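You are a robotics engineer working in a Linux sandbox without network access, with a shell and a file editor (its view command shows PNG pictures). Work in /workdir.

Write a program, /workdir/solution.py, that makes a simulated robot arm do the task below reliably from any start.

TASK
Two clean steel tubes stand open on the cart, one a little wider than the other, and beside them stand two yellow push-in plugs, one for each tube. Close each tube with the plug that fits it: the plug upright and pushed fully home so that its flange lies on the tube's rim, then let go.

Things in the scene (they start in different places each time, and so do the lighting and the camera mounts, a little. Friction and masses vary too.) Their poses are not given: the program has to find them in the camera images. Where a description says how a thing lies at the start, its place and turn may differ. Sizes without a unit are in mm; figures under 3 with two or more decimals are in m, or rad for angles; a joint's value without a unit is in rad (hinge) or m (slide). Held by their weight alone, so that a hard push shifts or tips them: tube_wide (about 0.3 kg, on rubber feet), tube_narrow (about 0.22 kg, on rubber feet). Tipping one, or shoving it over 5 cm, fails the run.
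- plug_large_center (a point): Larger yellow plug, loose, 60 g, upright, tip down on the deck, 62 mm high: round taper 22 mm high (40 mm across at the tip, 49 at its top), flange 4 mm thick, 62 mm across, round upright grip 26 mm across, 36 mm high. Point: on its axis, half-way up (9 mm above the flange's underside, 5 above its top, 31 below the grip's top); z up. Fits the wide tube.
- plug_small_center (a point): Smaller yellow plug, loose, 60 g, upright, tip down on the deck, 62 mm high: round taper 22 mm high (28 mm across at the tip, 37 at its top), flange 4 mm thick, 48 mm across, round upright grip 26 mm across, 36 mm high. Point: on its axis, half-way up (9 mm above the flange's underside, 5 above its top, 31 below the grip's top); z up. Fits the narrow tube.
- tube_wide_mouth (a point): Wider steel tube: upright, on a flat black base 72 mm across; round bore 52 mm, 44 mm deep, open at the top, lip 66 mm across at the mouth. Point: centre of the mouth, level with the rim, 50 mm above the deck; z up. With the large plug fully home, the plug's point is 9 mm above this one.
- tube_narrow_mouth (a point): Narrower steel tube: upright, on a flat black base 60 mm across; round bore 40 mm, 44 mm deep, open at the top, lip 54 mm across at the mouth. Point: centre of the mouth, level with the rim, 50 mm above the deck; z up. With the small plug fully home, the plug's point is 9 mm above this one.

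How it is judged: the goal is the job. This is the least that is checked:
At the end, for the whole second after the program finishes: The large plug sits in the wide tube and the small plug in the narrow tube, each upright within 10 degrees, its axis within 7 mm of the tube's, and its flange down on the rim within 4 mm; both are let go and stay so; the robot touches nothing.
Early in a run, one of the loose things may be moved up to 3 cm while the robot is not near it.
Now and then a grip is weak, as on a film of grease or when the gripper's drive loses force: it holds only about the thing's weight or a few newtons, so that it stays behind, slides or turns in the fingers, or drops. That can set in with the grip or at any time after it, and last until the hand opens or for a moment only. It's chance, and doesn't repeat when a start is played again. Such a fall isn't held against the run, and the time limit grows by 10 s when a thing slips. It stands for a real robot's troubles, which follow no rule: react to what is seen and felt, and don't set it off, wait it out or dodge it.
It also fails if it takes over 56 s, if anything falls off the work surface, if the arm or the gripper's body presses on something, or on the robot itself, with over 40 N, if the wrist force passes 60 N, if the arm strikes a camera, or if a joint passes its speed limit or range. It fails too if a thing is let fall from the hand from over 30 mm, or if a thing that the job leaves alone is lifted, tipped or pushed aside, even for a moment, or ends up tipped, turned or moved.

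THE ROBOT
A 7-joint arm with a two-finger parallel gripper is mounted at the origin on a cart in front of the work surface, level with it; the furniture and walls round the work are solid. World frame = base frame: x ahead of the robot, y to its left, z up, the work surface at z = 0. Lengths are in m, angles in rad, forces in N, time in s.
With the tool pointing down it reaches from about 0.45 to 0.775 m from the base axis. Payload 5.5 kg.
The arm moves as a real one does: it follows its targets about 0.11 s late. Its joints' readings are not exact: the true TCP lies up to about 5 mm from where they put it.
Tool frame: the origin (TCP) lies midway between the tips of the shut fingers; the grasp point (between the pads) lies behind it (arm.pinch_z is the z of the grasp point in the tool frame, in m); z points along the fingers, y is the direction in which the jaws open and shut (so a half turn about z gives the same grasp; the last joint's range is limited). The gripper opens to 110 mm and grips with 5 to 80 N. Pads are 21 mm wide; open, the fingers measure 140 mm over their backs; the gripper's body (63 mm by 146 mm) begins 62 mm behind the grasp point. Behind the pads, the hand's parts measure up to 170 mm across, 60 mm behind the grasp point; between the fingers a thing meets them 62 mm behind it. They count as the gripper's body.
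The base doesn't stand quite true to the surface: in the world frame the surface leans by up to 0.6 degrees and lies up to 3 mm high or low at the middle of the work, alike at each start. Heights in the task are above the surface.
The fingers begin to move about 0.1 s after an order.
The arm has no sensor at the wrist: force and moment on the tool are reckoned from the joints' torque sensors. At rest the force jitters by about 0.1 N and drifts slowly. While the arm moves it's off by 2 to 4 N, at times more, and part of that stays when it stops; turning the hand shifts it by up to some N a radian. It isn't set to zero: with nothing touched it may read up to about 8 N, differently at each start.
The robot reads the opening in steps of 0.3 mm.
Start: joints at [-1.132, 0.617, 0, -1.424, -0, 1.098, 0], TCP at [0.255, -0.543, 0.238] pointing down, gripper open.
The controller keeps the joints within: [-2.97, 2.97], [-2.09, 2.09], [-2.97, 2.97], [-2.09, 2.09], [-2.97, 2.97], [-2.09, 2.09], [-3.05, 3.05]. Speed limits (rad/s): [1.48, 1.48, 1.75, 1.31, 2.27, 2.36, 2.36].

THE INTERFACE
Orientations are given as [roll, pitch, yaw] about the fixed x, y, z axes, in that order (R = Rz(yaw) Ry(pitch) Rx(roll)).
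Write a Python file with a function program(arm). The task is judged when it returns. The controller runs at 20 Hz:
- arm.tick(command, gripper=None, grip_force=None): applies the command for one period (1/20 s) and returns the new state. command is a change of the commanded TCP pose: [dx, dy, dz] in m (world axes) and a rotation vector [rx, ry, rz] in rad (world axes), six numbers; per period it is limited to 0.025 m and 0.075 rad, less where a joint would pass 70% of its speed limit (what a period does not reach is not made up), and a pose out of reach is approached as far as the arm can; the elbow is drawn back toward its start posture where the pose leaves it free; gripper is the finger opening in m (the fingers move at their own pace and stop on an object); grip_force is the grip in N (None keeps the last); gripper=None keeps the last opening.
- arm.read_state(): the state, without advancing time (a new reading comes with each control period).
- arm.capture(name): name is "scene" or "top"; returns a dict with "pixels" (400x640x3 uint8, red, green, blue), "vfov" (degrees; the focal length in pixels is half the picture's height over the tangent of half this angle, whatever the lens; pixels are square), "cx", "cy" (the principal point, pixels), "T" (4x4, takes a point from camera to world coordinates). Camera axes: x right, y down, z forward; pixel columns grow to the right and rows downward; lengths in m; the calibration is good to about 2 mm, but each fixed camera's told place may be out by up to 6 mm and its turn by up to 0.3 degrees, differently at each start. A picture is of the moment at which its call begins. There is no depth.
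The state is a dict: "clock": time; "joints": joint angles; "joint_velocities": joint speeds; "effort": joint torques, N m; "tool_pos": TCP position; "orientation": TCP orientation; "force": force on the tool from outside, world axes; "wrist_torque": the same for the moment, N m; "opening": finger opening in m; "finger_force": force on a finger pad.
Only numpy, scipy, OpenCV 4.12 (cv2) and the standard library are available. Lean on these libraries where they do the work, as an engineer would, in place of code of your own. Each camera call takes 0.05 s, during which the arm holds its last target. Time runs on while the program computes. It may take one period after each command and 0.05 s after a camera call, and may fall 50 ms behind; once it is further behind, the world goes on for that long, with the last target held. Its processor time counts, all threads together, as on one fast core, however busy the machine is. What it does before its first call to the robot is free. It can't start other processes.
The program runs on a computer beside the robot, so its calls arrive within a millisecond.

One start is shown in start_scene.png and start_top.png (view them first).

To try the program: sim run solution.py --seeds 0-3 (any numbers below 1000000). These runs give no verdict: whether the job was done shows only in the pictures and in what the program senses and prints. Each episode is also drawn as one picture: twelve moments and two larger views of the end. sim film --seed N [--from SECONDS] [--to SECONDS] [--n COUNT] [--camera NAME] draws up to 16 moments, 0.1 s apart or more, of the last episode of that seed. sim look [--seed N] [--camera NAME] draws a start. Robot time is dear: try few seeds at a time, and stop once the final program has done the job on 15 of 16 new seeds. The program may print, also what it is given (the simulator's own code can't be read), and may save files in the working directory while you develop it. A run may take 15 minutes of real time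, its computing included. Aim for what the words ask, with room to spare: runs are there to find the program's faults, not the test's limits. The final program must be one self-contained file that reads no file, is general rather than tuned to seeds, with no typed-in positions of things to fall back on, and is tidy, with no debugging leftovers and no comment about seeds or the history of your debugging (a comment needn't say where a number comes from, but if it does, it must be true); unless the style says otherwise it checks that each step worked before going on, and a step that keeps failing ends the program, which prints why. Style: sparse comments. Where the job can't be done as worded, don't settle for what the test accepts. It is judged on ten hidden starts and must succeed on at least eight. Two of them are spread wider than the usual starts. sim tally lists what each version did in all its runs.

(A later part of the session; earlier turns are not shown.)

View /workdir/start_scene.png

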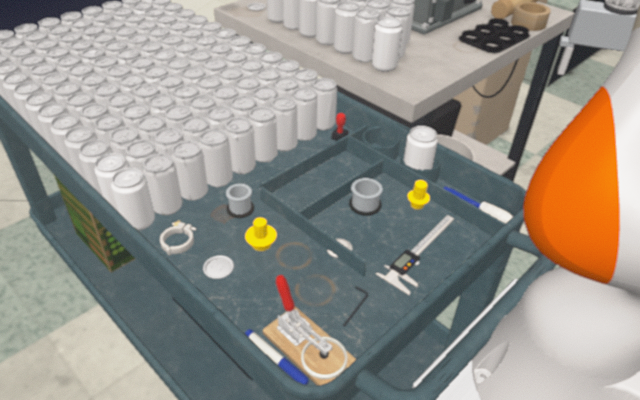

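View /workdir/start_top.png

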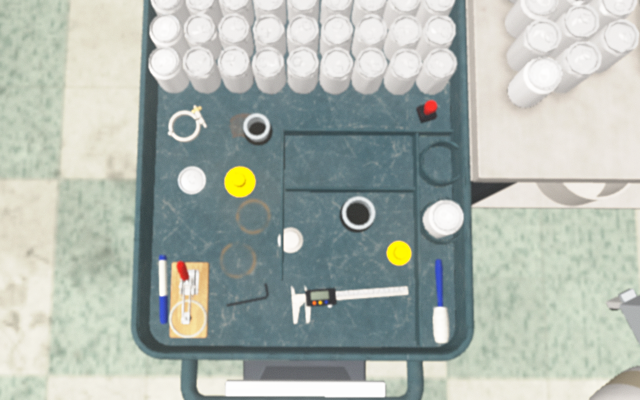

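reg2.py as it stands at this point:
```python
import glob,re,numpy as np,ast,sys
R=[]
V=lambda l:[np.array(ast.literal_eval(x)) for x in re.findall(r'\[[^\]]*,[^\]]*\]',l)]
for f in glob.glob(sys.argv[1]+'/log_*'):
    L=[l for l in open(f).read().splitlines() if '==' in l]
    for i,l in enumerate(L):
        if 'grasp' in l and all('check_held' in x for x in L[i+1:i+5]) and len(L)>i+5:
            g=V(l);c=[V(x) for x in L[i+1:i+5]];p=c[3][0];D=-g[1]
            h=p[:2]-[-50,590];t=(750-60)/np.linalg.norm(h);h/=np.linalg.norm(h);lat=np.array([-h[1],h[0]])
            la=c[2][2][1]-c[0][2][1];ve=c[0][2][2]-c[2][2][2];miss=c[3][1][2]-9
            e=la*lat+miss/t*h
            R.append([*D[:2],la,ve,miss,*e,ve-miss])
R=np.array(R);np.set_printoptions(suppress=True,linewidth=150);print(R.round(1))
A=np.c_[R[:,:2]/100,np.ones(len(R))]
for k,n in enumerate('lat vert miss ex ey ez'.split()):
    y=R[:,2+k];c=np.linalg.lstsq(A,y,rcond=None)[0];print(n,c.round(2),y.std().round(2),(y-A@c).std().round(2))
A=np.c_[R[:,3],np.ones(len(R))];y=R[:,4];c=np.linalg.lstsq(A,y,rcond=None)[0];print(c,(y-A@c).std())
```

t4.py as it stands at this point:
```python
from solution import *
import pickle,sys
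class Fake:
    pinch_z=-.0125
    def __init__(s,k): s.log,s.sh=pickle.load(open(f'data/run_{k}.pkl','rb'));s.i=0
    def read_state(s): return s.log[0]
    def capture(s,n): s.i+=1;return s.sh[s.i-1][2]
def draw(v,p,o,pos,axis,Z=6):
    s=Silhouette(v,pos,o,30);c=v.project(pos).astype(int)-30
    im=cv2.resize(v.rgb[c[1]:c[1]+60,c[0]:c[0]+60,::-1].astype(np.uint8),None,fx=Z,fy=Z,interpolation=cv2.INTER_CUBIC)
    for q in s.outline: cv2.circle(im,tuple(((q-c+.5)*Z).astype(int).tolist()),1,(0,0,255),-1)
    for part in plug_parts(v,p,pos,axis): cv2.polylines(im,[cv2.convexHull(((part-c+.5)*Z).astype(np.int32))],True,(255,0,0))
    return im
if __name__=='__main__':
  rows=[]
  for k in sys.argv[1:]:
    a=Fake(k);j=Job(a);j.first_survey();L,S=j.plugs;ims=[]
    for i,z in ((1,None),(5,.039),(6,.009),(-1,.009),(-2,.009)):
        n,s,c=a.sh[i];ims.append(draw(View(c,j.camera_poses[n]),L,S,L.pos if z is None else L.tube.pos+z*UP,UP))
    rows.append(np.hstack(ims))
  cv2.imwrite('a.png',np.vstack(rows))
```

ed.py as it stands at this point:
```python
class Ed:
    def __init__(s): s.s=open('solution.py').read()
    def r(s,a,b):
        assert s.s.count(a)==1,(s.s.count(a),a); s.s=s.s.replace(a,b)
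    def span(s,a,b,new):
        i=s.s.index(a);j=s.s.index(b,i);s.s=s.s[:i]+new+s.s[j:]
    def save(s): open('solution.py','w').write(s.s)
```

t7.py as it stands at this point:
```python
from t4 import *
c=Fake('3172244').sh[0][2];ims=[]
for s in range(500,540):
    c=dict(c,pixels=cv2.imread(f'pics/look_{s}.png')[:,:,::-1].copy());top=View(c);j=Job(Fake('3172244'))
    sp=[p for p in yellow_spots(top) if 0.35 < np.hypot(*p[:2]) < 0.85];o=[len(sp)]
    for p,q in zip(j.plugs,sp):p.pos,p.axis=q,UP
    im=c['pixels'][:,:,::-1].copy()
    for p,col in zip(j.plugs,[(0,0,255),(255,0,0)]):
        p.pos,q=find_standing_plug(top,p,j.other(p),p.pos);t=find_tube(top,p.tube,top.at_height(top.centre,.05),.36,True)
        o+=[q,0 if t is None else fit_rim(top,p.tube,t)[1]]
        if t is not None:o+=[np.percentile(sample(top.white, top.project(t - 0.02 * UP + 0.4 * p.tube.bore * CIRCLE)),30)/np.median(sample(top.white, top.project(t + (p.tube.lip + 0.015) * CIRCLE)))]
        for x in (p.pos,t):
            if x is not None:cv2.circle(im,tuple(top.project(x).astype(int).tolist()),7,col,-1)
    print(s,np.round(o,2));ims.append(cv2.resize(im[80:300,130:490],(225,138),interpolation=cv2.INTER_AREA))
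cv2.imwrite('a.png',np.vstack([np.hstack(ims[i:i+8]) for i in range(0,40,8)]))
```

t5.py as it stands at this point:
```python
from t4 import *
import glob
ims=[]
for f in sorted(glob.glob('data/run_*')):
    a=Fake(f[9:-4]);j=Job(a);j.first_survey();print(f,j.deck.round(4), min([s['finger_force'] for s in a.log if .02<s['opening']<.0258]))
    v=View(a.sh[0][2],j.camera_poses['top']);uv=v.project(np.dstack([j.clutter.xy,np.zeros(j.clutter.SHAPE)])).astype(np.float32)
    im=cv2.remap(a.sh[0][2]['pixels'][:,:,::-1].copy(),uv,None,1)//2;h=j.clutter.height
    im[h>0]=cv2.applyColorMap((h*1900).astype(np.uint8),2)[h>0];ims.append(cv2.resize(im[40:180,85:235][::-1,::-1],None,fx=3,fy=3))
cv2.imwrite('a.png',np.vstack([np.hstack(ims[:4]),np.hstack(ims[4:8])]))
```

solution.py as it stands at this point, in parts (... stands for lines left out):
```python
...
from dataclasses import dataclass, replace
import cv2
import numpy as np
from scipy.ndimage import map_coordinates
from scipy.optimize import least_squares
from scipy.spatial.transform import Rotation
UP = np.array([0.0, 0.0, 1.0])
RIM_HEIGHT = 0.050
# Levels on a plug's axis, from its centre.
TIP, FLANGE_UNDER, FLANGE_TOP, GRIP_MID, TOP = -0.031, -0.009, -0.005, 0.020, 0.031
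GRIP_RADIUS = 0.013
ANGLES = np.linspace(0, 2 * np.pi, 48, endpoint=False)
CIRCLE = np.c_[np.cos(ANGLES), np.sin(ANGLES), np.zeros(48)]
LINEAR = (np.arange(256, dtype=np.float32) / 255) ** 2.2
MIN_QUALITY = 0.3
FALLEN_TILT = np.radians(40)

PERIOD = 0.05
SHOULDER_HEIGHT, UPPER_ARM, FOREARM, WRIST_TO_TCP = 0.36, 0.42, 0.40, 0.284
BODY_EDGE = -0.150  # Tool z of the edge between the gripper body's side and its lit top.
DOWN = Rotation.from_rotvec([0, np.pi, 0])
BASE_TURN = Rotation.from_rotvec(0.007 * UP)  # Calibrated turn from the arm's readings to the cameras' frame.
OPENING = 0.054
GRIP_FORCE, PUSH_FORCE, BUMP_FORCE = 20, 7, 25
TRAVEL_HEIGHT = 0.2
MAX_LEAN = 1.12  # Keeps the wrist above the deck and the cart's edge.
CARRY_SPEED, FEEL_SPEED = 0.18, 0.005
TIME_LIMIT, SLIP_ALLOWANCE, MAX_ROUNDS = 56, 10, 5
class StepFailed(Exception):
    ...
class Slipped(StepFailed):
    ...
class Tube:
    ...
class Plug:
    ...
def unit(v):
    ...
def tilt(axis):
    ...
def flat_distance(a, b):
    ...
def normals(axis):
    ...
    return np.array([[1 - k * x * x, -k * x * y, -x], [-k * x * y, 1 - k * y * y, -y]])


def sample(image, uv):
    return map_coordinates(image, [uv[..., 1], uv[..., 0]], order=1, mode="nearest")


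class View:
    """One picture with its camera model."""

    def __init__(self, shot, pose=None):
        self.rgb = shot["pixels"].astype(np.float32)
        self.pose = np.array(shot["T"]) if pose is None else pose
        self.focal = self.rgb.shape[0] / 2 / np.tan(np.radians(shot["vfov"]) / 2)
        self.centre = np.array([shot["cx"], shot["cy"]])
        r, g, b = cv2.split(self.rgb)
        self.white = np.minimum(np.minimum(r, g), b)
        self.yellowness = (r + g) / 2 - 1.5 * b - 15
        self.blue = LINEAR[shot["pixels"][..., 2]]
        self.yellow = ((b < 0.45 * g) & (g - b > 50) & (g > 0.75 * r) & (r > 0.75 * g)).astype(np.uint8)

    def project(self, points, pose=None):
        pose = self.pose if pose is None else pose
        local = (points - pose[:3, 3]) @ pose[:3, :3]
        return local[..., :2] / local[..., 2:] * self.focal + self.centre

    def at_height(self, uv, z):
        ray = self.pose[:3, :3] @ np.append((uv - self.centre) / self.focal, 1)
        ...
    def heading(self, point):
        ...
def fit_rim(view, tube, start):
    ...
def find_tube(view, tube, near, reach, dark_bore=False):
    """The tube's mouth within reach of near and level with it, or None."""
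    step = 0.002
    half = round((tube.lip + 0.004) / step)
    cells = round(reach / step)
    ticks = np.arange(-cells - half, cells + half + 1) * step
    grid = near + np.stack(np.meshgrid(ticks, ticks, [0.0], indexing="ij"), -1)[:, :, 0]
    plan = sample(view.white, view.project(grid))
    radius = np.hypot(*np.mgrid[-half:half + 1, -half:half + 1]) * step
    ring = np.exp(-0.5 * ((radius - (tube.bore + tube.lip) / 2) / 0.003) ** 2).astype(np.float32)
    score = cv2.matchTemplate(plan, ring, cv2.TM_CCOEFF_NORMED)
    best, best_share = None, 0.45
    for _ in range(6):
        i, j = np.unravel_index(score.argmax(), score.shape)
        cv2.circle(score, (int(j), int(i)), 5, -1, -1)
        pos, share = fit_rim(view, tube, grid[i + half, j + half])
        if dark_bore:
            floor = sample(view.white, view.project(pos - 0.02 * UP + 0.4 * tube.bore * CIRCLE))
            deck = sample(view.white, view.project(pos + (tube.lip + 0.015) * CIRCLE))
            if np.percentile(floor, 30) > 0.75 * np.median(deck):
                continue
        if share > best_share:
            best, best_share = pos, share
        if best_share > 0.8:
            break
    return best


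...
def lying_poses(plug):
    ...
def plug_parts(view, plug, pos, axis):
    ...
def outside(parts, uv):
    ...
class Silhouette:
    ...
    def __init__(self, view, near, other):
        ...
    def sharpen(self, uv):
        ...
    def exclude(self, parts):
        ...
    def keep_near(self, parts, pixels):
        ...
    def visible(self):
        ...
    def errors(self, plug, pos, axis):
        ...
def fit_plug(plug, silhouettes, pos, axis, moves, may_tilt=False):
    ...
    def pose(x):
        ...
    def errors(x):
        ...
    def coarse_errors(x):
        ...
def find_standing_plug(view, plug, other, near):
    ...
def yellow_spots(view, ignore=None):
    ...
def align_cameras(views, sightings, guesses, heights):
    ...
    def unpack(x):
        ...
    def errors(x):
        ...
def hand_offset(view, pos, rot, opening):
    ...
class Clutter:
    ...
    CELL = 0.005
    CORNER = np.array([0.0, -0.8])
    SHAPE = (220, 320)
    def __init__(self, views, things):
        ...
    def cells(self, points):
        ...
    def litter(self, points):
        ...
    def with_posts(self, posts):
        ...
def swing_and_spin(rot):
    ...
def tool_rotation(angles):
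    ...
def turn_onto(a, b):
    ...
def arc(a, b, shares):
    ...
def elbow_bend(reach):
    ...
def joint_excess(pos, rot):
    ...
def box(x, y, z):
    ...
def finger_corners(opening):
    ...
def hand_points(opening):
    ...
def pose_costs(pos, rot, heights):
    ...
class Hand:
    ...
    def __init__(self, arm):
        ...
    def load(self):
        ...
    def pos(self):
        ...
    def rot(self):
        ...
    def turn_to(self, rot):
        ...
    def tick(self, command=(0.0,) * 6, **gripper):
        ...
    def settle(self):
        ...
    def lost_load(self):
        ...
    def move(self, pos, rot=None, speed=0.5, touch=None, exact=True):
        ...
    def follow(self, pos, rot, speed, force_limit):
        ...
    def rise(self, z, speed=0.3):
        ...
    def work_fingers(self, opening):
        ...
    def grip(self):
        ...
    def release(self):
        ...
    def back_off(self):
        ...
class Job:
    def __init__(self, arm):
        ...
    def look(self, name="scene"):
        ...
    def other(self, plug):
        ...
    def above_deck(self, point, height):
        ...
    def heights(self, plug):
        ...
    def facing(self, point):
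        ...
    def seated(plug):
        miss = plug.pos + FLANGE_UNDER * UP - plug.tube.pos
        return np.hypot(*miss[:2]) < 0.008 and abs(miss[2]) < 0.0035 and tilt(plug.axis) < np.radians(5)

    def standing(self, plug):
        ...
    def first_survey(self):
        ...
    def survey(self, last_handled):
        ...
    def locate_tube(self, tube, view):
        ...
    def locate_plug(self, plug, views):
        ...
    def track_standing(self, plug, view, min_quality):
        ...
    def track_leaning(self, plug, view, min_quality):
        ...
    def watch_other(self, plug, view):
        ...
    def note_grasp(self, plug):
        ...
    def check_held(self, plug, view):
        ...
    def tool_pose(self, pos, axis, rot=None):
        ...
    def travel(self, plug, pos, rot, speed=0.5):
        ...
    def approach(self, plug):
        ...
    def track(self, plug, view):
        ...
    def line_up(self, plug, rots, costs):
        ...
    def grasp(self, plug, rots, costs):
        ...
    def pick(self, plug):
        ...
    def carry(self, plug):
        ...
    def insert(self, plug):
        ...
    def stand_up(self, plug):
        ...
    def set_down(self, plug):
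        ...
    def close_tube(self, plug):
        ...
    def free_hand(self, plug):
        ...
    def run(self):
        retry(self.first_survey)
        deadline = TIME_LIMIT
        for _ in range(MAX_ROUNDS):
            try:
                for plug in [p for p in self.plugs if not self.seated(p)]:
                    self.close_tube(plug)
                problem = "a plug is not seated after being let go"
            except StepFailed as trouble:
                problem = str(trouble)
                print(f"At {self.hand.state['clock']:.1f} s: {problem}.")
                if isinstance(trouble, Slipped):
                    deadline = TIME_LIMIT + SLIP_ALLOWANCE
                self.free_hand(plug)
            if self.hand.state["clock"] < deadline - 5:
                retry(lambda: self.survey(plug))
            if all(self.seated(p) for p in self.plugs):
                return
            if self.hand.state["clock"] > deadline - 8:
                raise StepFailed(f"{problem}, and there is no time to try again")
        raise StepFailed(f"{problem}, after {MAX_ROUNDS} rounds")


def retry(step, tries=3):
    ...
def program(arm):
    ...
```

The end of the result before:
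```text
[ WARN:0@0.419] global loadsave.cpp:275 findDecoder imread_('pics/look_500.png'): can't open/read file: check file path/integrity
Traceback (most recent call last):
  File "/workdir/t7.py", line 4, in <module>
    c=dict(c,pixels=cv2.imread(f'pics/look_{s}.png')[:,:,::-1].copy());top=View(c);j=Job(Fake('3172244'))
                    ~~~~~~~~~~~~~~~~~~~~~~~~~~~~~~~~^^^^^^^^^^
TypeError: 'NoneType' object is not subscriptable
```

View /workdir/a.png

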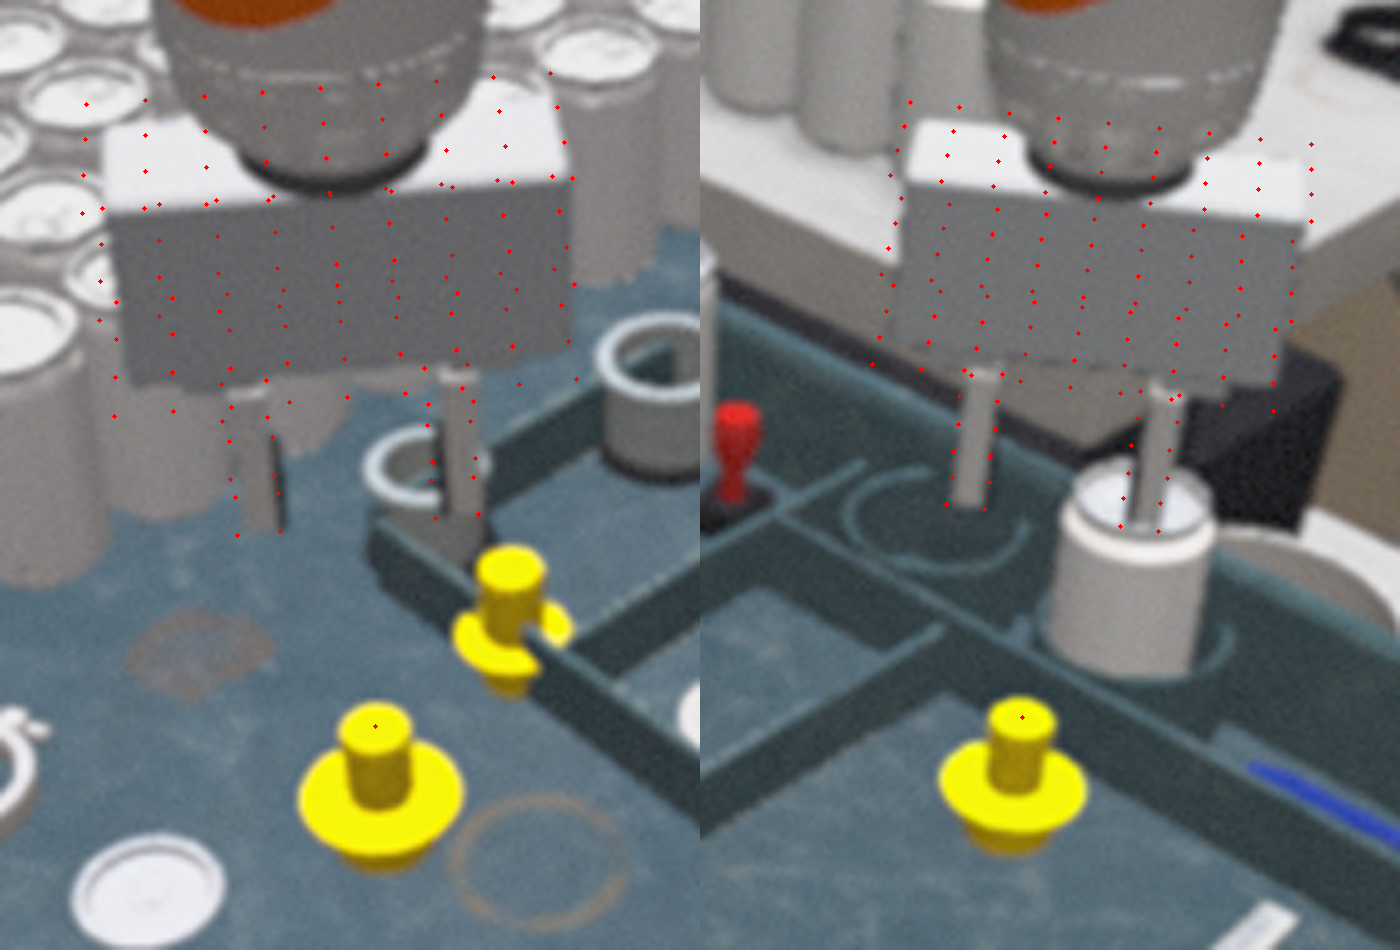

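```bash
cd /workdir; ls pics | grep look | wc -l; sed -i "s|^for s in range(500,540):|import glob,os\nfor s in sorted(glob.glob('pics/look_*'),key=os.path.getmtime)[-40:]:|; s|f'pics/look_{s}.png'|s|" t7.py; python3 t7.py
```

View /workdir/a.png

```text
49
pics/look_10.png [2.   1.   1.   0.57 0.87 1.   0.56]
pics/look_11.png [2.   0.8  1.   0.47 1.   1.   0.5 ]
pics/look_12.png [2.   0.84 1.   0.51 1.   1.   0.44]
pics/look_13.png [2.   0.66 1.   0.43 1.   1.   0.46]
pics/look_14.png [2.   0.8  1.   0.47 1.   1.   0.44]
pics/look_15.png [2.   0.61 1.   0.38 0.83 1.   0.41]
pics/look_16.png [2.   0.54 1.   0.42 1.   1.   0.42]
pics/look_17.png [2.   0.68 1.   0.41 1.   1.   0.41]
pics/look_18.png [2.   0.75 1.   0.55 1.   1.   0.53]
pics/look_19.png [2.   0.57 1.   0.41 0.88 1.   0.4 ]
pics/look_20.png [2.   1.   0.94 0.53 1.   1.   0.54]
pics/look_21.png [2.   0.76 1.   0.45 0.79 1.   0.43]
pics/look_22.png [2.   0.87 1.   0.47 1.   1.   0.47]
pics/look_23.png [2.   1.   1.   0.51 1.   1.   0.5 ]
pics/look_24.png [2.   0.64 1.   0.52 1.   1.   0.57]
pics/look_25.png [2.   1.   1.   0.39 1.   1.   0.41]
pics/look_26.png [2.   0.75 1.   0.62 1.   1.   0.37]
pics/look_27.png [2.   0.65 1.   0.41 1.   1.   0.37]
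pics/look_28.png [2.   1.   1.   0.45 1.   1.   0.47]
pics/look_29.png [2.   0.99 1.   0.65 1.   1.   0.6 ]
pics/look_30.png [2.   0.92 1.   0.48 1.   1.   0.52]
pics/look_31.png [2.   0.74 1.   0.56 1.   1.   0.52]
pics/look_32.png [2.   1.   1.   0.46 1.   1.   0.47]
pics/look_33.png [2.   1.   1.   0.55 0.76 1.   0.58]
pics/look_34.png [2.   1.   1.   0.49 1.   1.   0.43]
pics/look_35.png [2.   0.87 1.   0.41 0.81 1.   0.39]
pics/look_36.png [2.   1.   1.   0.58 1.   1.   0.55]
pics/look_37.png [2.   1.   1.   0.47 1.   1.   0.47]
pics/look_38.png [2.   0.73 1.   0.49 1.   1.   0.56]
pics/look_39.png [2.   0.63 1.   0.41 1.   1.   0.4 ]
pics/look_40.png [2.   0.5  1.   0.52 1.   1.   0.57]
pics/look_41.png [2.   1.   1.   0.38 0.66 1.   0.38]
pics/look_42.png [2.   1.   1.   0.57 0.63 1.   0.56]
pics/look_43.png [2.   1.   1.   0.54 1.   1.   0.53]
pics/look_44.png [2.   0.52 1.   0.47 1.   1.   0.45]
pics/look_45.png [2.   0.74 1.   0.53 0.9  1.   0.53]
pics/look_46.png [2.   0.74 1.   0.45 0.8  1.   0.41]
pics/look_47.png [2.   1.   1.   0.54 1.   1.   0.55]
pics/look_48.png [2.   0.76 1.   0.51 1.   1.   0.48]
pics/look_49.png [2.   1.   1.   0.49 1.   1.   0.44]
```

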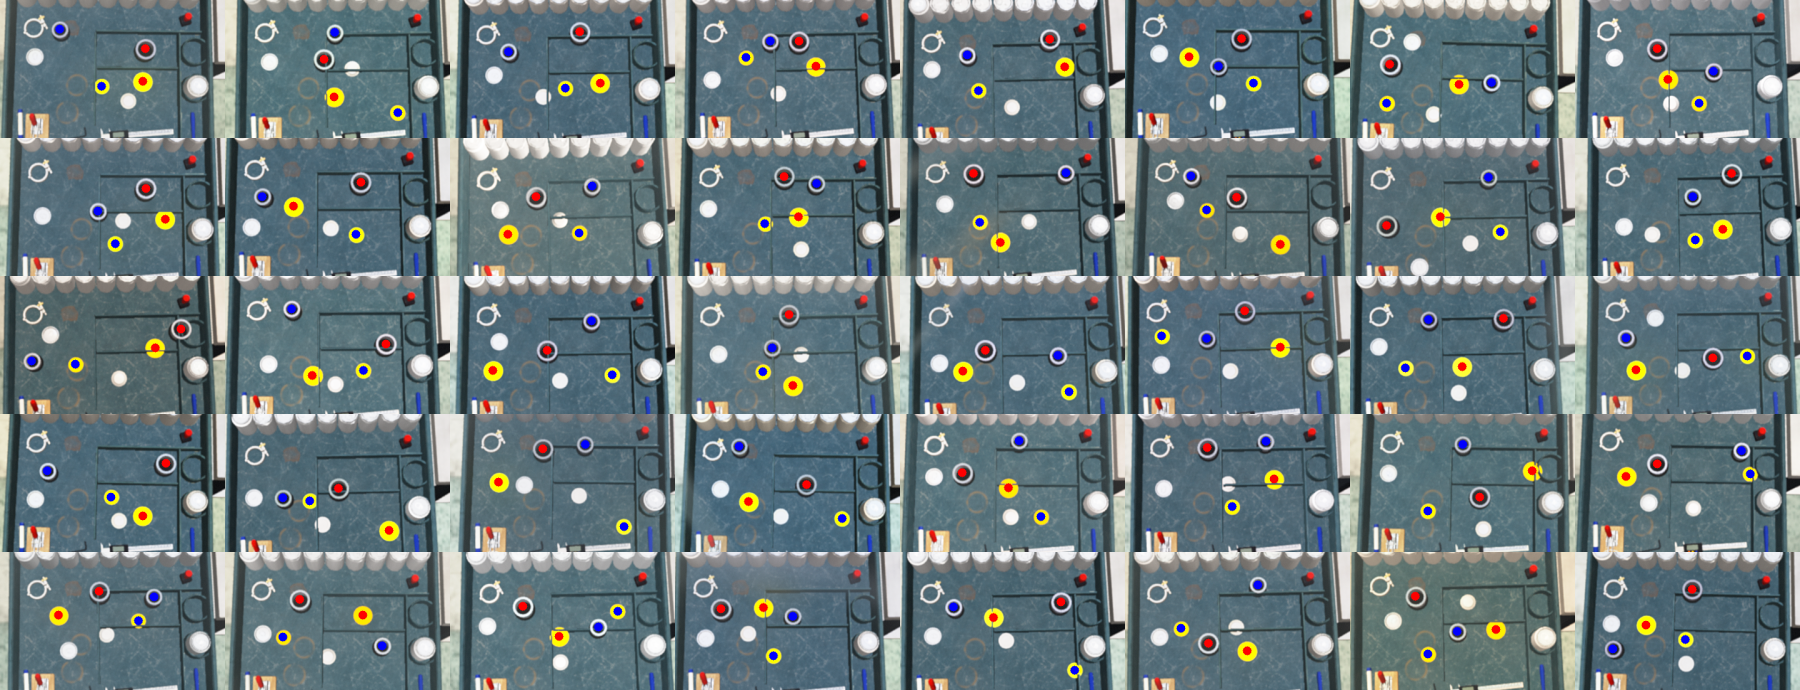

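```bash
cd /workdir; sed -i 's/> 0.75 \* np.median(deck)/> 0.82 * np.median(deck)/' solution.py; mv data/log_* old/; cat solution.py dbg_tail.py > dev.py; for s in 516 519 525 530-531 537; do sim run dev.py --seeds $s | grep -v -e drawn -e ' run$'; done; python3 reg2.py data | head -12; grep -E 'q (-|0\.[0-4])' data/log_* | cut -c1-150
```

```text
seed 516: ran (28.52 s, 0.17 s of it while the program computed)
  peaks (forces smoothed over 0.04 s; joint_speed as a share of its limit): {'wrist_N': 13.35, 'joint_speed': 0.53}
  printed:
    Both tubes are closed.
    id 3493150
      2.1 hand_offset [0.8, 0.6, 0.0]
     13.7 hand_offset [1.1, 0.3, 0.8]
     27.1 == survey l pos [600.3, -227.6, 59.8] tilt 0.0 rel [0.9, -0.1, 10.1] | s pos [503.8, 255.2, 59.8] tilt 0.0 rel [-0.3, 1.0, 9.2]
seed 519: ran (28.04 s, 0.14 s of it while the program computed)
  peaks (forces smoothed over 0.04 s; joint_speed as a share of its limit): {'wrist_N': 12.55, 'joint_speed': 0.7}
  printed:
    Both tubes are closed.
    id 3197051
      2.2 hand_offset [-1.1, -0.2, -0.8]
     14.2 hand_offset [-0.9, -0.6, -0.4]
     26.6 == survey l pos [655.3, -3.8, 59.1] tilt 0.0 rel [-0.1, 1.7, 9.6] | s pos [547.6, 51.0, 58.1] tilt 0.0 rel [-0.2, 0.3, 8.6]
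seed 525: ran (28.2 s, 0.1 s of it while the program computed)
  peaks (forces smoothed over 0.04 s; joint_speed as a share of its limit): {'wrist_N': 15.11, 'joint_speed': 0.54}
  printed:
    Both tubes are closed.
    id 3247752
      1.9 hand_offset [0.2, 0.7, -0.9]
     13.8 hand_offset [1.6, 1.3, 0.4]
     26.8 == survey l pos [541.0, -18.3, 59.1] tilt 0.0 rel [-0.3, 1.1, 9.3] | s pos [502.4, 148.2, 58.9] tilt 0.0 rel [-0.0, 0.1, 9.0]
seed 530: ran (32.57 s, 0.28 s of it while the program computed)
  peaks (forces smoothed over 0.04 s; joint_speed as a share of its limit): {'wrist_N': 12.11, 'joint_speed': 0.51}
  printed:
    Both tubes are closed.
    id 3473965
      2.0 hand_offset [0.4, -0.5, 1.3]
     17.2 hand_offset [1.4, 0.1, 1.1]
     31.0 == survey l pos [488.5, -43.9, 60.6] tilt 0.0 rel [-1.4, 1.8, 10.3] | s pos [662.3, 11.3, 58.2] tilt 0.0 rel [1.8, -0.5, 8.3]
seed 531: ran (29.46 s, 0.16 s of it while the program computed)
  peaks (forces smoothed over 0.04 s; joint_speed as a share of its limit): {'wrist_N': 12.94, 'joint_speed': 0.55}
  printed:
    Both tubes are closed.
    id 3311929
      2.8 hand_offset [0.5, -0.9, 1.2]
     14.2 hand_offset [0.2, 0.5, -0.4]
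     28.1 == survey l pos [583.6, 95.1, 60.8] tilt 0.0 rel [-0.8, 1.4, 10.7] | s pos [632.7, -180.5, 60.6] tilt 0.0 rel [-2.4, 3.0, 11.8]
seed 537: ran (29.11 s, 0.11 s of it while the program computed)
  peaks (forces smoothed over 0.04 s; joint_speed as a share of its limit): {'wrist_N': 16.65, 'joint_speed': 0.53}
  printed:
    Both tubes are closed.
    id 3197974
      2.2 hand_offset [-0.5, -1.8, 1.7]
     13.5 hand_offset [-0.2, -2.3, 1.6]
     27.7 == survey l pos [489.2, 82.8, 60.1] tilt 0.0 rel [-1.2, 1.0, 10.1] | s pos [677.9, -83.9, 58.5] tilt 0.0 rel [0.9, -0.9, 8.9]
[[ 136.9  159.6    0.2    0.8   -0.6   -0.4    0.7    1.4]
 [   7.5   85.6    0.     0.7    0.1    0.1   -0.1    0.6]
 [  25.9  124.3   -0.4   -0.3   -0.3   -0.5   -0.1    0. ]
 [ 127.3 -226.3    0.3    0.1    1.3    1.6   -1.    -1.2]
 [  39.9  -99.5    0.    -0.8    0.6    0.6   -0.4   -1.4]
 [  73.7   29.9   -3.2   -5.4    0.1   -2.3   -2.2   -5.5]
 [  57.9  -84.8   -0.4    0.9    1.3    0.9   -1.8   -0.4]
 [  -1.4  165.1    0.2    1.    -0.1    0.     0.2    1.1]
 [ 228.     8.5   -1.4    2.    -0.3   -1.2   -0.8    2.3]
 [  44.6  -31.2    0.2    0.6   -0.5   -0.3    0.5    1.1]
 [-107.9  162.8    0.4   -1.4   -0.7   -0.2    0.9   -0.7]
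 [ 216.9 -109.6   -1.     1.2    0.4   -0.2   -1.1    0.8]]
data/log_3197051.txt:  7.4 fit_plug l d [-0.8, -0.9, 1.7] tilt 0.0 q 0.42
data/log_3473965.txt: 31.0 fit_plug l d [-2.4, 3.7, 15.2] tilt 38.6 q 0.02
data/log_3473965.txt: 31.0 fit_plug l d [0.1, 0.5, 7.9] tilt 123.9 q -0.25
data/log_3473965.txt: 31.0 fit_plug l d [-1.2, -0.2, 11.2] tilt 66.1 q -0.18
data/log_3473965.txt: 31.0 fit_plug l d [-1.0, 0.0, 6.2] tilt 50.5 q -0.17
data/log_3473965.txt: 31.0 fit_plug l d [-0.6, -0.7, 8.0] tilt 124.0 q -0.23
data/log_3473965.txt: 31.0 fit_plug l d [-2.6, 3.9, 28.0] tilt 77.8 q 0.26
```

```bash
cd /workdir; sed -n '/^ 14.2/,$p' data/log_3311929.txt | cut -c1-160;  grep '^ 31.0' data/log_3473965.txt | cut -c1-100; python3 - <<'E'
from t4 import *
a=Fake('3311929');j=Job(a);j.first_survey();L,S=j.plugs
ims=[draw(View(a.sh[i][2],j.camera_poses[a.sh[i][0]]),S,L,S.pos,UP) for i in (0,1,-7,-6)]
print([ (n,(s['tool_pos']*1e3).round(),swing_and_spin(Rotation.from_euler('xyz',s['orientation'])).round(2)) for n,s,c in a.sh[-8:]])
ims+=[draw(View(a.sh[i][2],j.camera_poses[a.sh[i][0]]),S,L,S.tube.pos+z*UP,UP) for i,z in ((-4,.039),(-3,.009),(-2,.009),(-1,.009))]
a=Fake('3197051');j=Job(a);j.first_survey();L,S=j.plugs
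ims+=[draw(View(a.sh[i][2],j.camera_poses[a.sh[i][0]]),L,S,L.tube.pos+z*UP,UP) for i,z in ((5,.051),(6,.039))]
cv2.imwrite('a.png',np.vstack([np.hstack(ims[:5]),np.hstack(ims[5:])]))
E
```

View /workdir/a.png

```text
 14.2 hand_offset [0.2, 0.5, -0.4]
 14.2 fit_plug s d [-7.0, 8.2, 0.0] tilt 0.0 q 0.63
 14.2 == approach s pos [560.2, -211.9, 29.6] tilt 0.0 rel [-73.7, -29.9, -19.2]
 16.1 fit_plug s d [-6.4, 8.2, 0.0] tilt 0.0 q 0.60
 17.3 == grasp s pos [560.2, -211.9, 29.6] tilt 0.0 rel [-73.7, -29.9, -19.2]
 17.8 fit_plug s d [2.9, 2.3, 4.8] tilt 0.0 q 0.53
 17.8 == check_held s pos [563.2, -209.6, 48.3] tilt 0.0 rel [-70.8, -27.7, -0.5] inhand [-2.6, 2.6, 2.7] F [-3.4  0.4 -1.5]
 19.8 fit_plug s d [-2.5, -2.2, -5.1] tilt 0.0 q 0.78
 19.8 == check_held s pos [631.4, -184.2, 94.8] tilt 0.0 rel [-2.6, -2.2, 45.9] inhand [-2.6, -0.8, 7.8] F [-0.8  1.  -1.5]
 19.8 find_tube ([635.1, -183.5, 48.8], ([1.1, -1.5, 0.0], 0.77))
 20.2 fit_plug s d [0.1, 0.1, -0.3] tilt 0.0 q 0.95
 20.2 == check_held s pos [635.2, -183.4, 87.5] tilt 0.0 rel [0.1, 0.1, 38.7] inhand [-2.6, -0.6, 8.1] F [-0.   1.7 -0.4]
 24.4 fit_plug s d [0.5, 0.4, 1.1] tilt 0.0 q 0.81
 24.4 == check_held s pos [635.7, -183.1, 57.9] tilt 0.0 rel [0.6, 0.4, 9.1] inhand [-2.6, 0.0, 7.0] F [-0.4  1.7  4.6]
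 25.4 == insert s pos [635.7, -183.1, 57.8] tilt 0.0 rel [0.6, 0.4, 9.0]
 28.1 fit_plug s d [1.7, -0.7, 1.7] tilt 1.1 q 0.82
 28.1 fit_plug s d [-0.0, -0.1, -0.0] tilt 0.0 q 0.83
 28.1 fit_plug l d [1.1, -0.3, 1.3] tilt 1.7 q 0.87
 28.1 fit_plug l d [-0.2, 0.2, 0.5] tilt 0.0 q 0.87
 28.1 == survey l pos [583.6, 95.1, 60.8] tilt 0.0 rel [-0.8, 1.4, 10.7] | s pos [632.7, -180.5, 60.6] tilt 0.0 rel [-2.4, 3.0, 11.8]
 31.0 fit_plug s d [0.9, 0.6, -0.2] tilt 2.4 q 1.00
 31.0 fit_plug s d [0.3, -0.2, -0.6] tilt 0.0 q 1.00
 31.0 fit_plug l d [1.0, -0.3, 2.2] tilt 1.7 q 0.74
 31.0 fit_plug l d [-2.4, 3.7, 15.2] tilt 38.6 q 0.02
 31.0 fit_plug l d [0.1, 0.5, 7.9] tilt 123.9 q -0.25
 31.0 fit_plug l d [-1.2, -0.2, 11.2] tilt 66.1 q -0.18
 31.0 fit_plug l d [-1.0, 0.0, 6.2] tilt 50.5 q -0.17
 31.0 fit_plug l d [-0.6, -0.7, 8.0] tilt 124.0 q -0.23
 31.0 fit_plug l d [-2.6, 3.9, 28.0] tilt 77.8 q 0.26
 31.0 fit_plug l d [-1.9, 0.6, 30.2] tilt 1.7 q 0.74
 31.0 fit_plug l d [0.2, -0.2, -0.6] tilt 0.0 q 0.71
 31.0 == survey l pos [488.5, -43.9, 60.6] tilt 0.0 rel [-1.4, 1.8, 10.3] | s pos [662.3, 11.3, 58.2
Traceback (most recent call last):
  File "<stdin>", line 3, in <module>
  File "/workdir/t4.py", line 9, in draw
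    s=Silhouette(v,pos,o,30);c=v.project(pos).astype(int)-30
TypeError: Silhouette.__init__() takes 4 positional arguments but 5 were given
```

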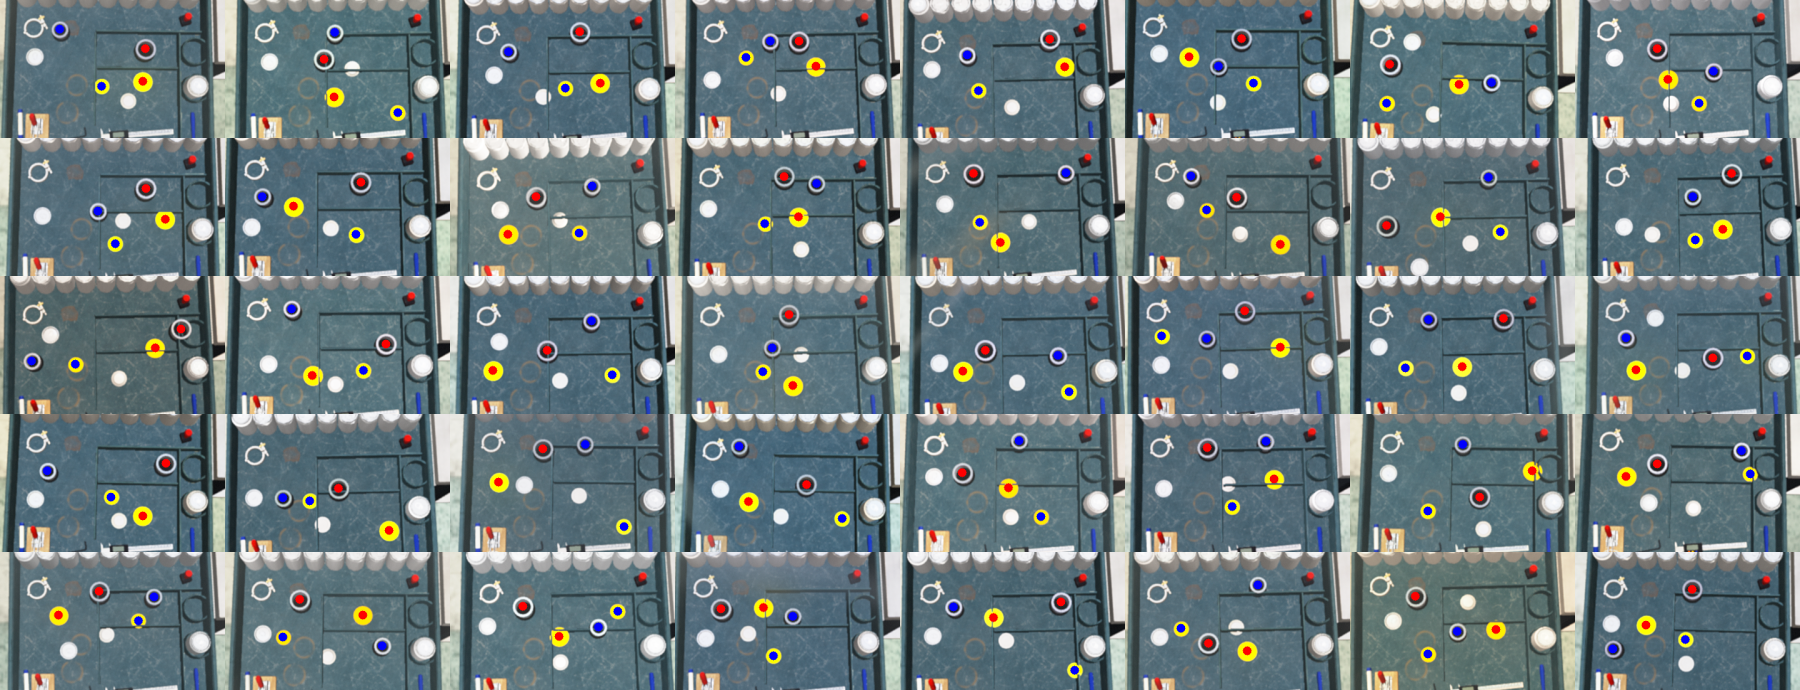

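```bash
cd /workdir; sed -i 's/Silhouette(v,pos,o,30)/Silhouette(v,pos,o)/' t4.py; grep '^  0.0' data/log_3311929.txt; cat > t8.py <<'E'
from t4 import *
a=Fake('3311929');j=Job(a);j.first_survey();L,S=j.plugs
ims=[draw(View(a.sh[i][2],j.camera_poses[a.sh[i][0]]),S,L,S.pos+z*UP,UP) for i,z in ((0,0),(1,0),(-7,0),(-6,.014))]
ims+=[draw(View(a.sh[i][2],j.camera_poses[a.sh[i][0]]),S,L,S.tube.pos+z*UP,UP) for i,z in ((-4,.039),(-3,.009),(-2,.009),(-1,.009))]
a=Fake('3197051');j=Job(a);j.first_survey();L,S=j.plugs
ims+=[draw(View(a.sh[i][2],j.camera_poses[a.sh[i][0]]),L,S,L.tube.pos+z*UP,UP) for i,z in ((5,.051),(6,.039))]
cv2.imwrite('a.png',np.vstack([np.hstack(ims[:5]),np.hstack(ims[5:])]))
E
python3 t8.py
```

View /workdir/a.png

```text
  0.0 fit_plug l d [-0.7, -0.1, 0.0] tilt 0.0 q 1.00
  0.0 find_tube ([583.5, 93.8, 50.0], ([68.2, 89.0, 0.0], 1.0))
  0.0 fit_plug s d [-0.3, 1.1, 0.0] tilt 0.0 q 0.66
  0.0 find_tube ([632.2, -181.7, 50.0], ([116.9, -186.4, 0.0], 1.0))
  0.0 fit_plug l d [-2.0, 1.4, 0.0] tilt 0.0 q 0.75
  0.0 fit_plug s d [-7.7, 8.6, 0.0] tilt 0.0 q 0.67
  0.0 fit_plug l d [-2.0, 1.4, 0.0] tilt 0.0 q 0.75
  0.0 find_tube ([580.8, 98.9, 50.0], ([-2.7, 5.1, 0.0], 0.79))
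  0.0 fit_plug s d [-7.7, 8.6, 0.0] tilt 0.0 q 0.67
  0.0 find_tube ([630.2, -174.7, 50.0], ([-2.0, 7.0, 0.0], 0.79))
  0.0 == first_survey l pos [544.4, 193.6, 31.6] tilt 0.0 rel [-40.0, 100.0, -18.5] | s pos [560.5, -212.8, 29.6] tilt 0.0 rel [-73.5, -30.9, -19.2]
```

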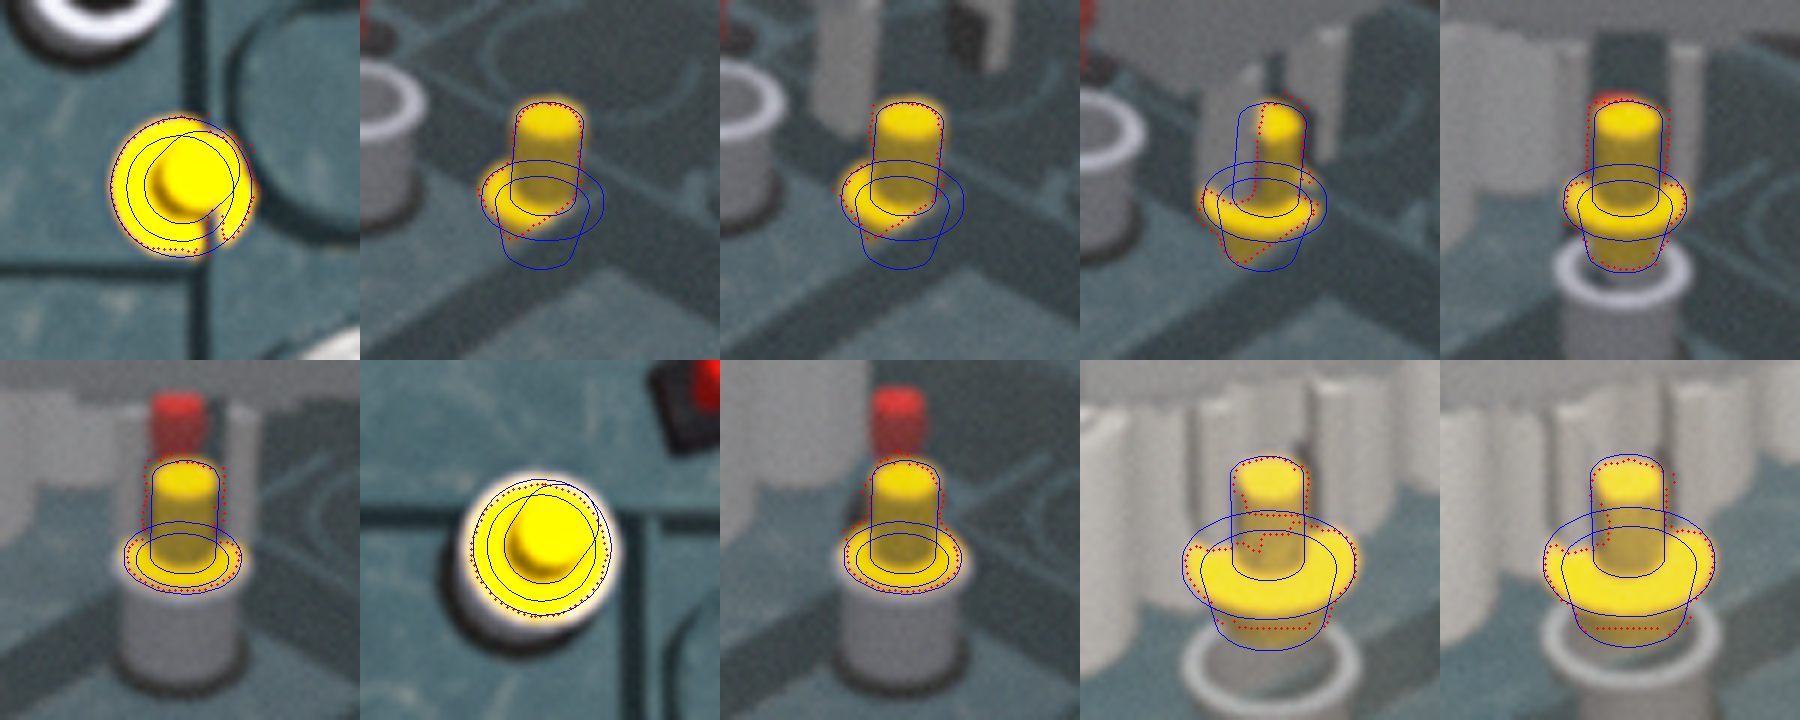

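```bash
cd /workdir; python3 - <<'E'
from ed import *
e=Ed()
e.span("        r, g, b = cv2.split(self.rgb)","\n    def project",'''        self.white = np.minimum.reduce(cv2.split(self.rgb))
        light = LINEAR[shot["pixels"]]
        self.blue = light[..., 2]
        # The plugs reflect almost no blue, so the least blue on them measures glare.
        glare = np.where(is_yellow(*cv2.split(self.rgb)), cv2.blur(self.blue, (3, 3)), np.float32(1))
        glare = cv2.erode(glare, np.ones((41, 41), np.uint8))
        glare[glare == 1] = 0
        r, g, b = cv2.split(255 * np.maximum(light - glare[..., None], 0) ** (1 / GAMMA))
        self.yellow = is_yellow(r, g, b).astype(np.uint8)
        self.yellowness = (r + g) / 2 - 1.5 * b - 15
''')
e.r("LINEAR = (np.arange(256, dtype=np.float32) / 255) ** 2.2","GAMMA = 2.2\nLINEAR = (np.arange(256, dtype=np.float32) / 255) ** GAMMA")
e.r("class View:",'''def is_yellow(r, g, b):
    return (b < 0.45 * g) & (g - b > 50) & (g > 0.75 * r) & (r > 0.75 * g)


class View:''')
e.r("abs(miss[2]) < 0.0035","abs(miss[2]) < 0.004")
e.r("deadline - 8","deadline - 14")
e.save()
E
python3 t7.py | awk '{print $2}' | sort | uniq -c; python3 t8.py; python3 - <<'E'
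from t4 import *
import glob,time
m=[]
for f in glob.glob('data/run_*'):
    a=Fake(f[9:-4]);j=Job(a);j.first_survey();o=[]
    for n,s,c in a.sh[:2]:
        t=time.process_time();v=View(c,j.camera_poses[n]);t=time.process_time()-t;p=np.argwhere(v.yellow)[:,::-1]
        far=np.min([outside(plug_parts(v,q,q.pos,UP),p) for q in j.plugs],0);o.append(int(((far>3)&(far<60)).sum()))
    m.append(o)
print(m,t)
E
```

View /workdir/a.png

```text
     40 [2.
[[0, 0], [15, 12], [0, 5], [0, 0], [0, 0], [0, 0], [0, 0], [0, 6], [0, 0], [0, 14], [0, 0], [0, 13], [0, 14], [0, 0], [0, 0], [0, 0], [0, 0], [0, 0], [0, 0], [0, 0], [2, 13], [0, 0], [0, 0], [0, 0], [0, 14], [0, 15], [16, 14], [0, 0], [0, 0], [0, 12]] 0.009741553999999653
```

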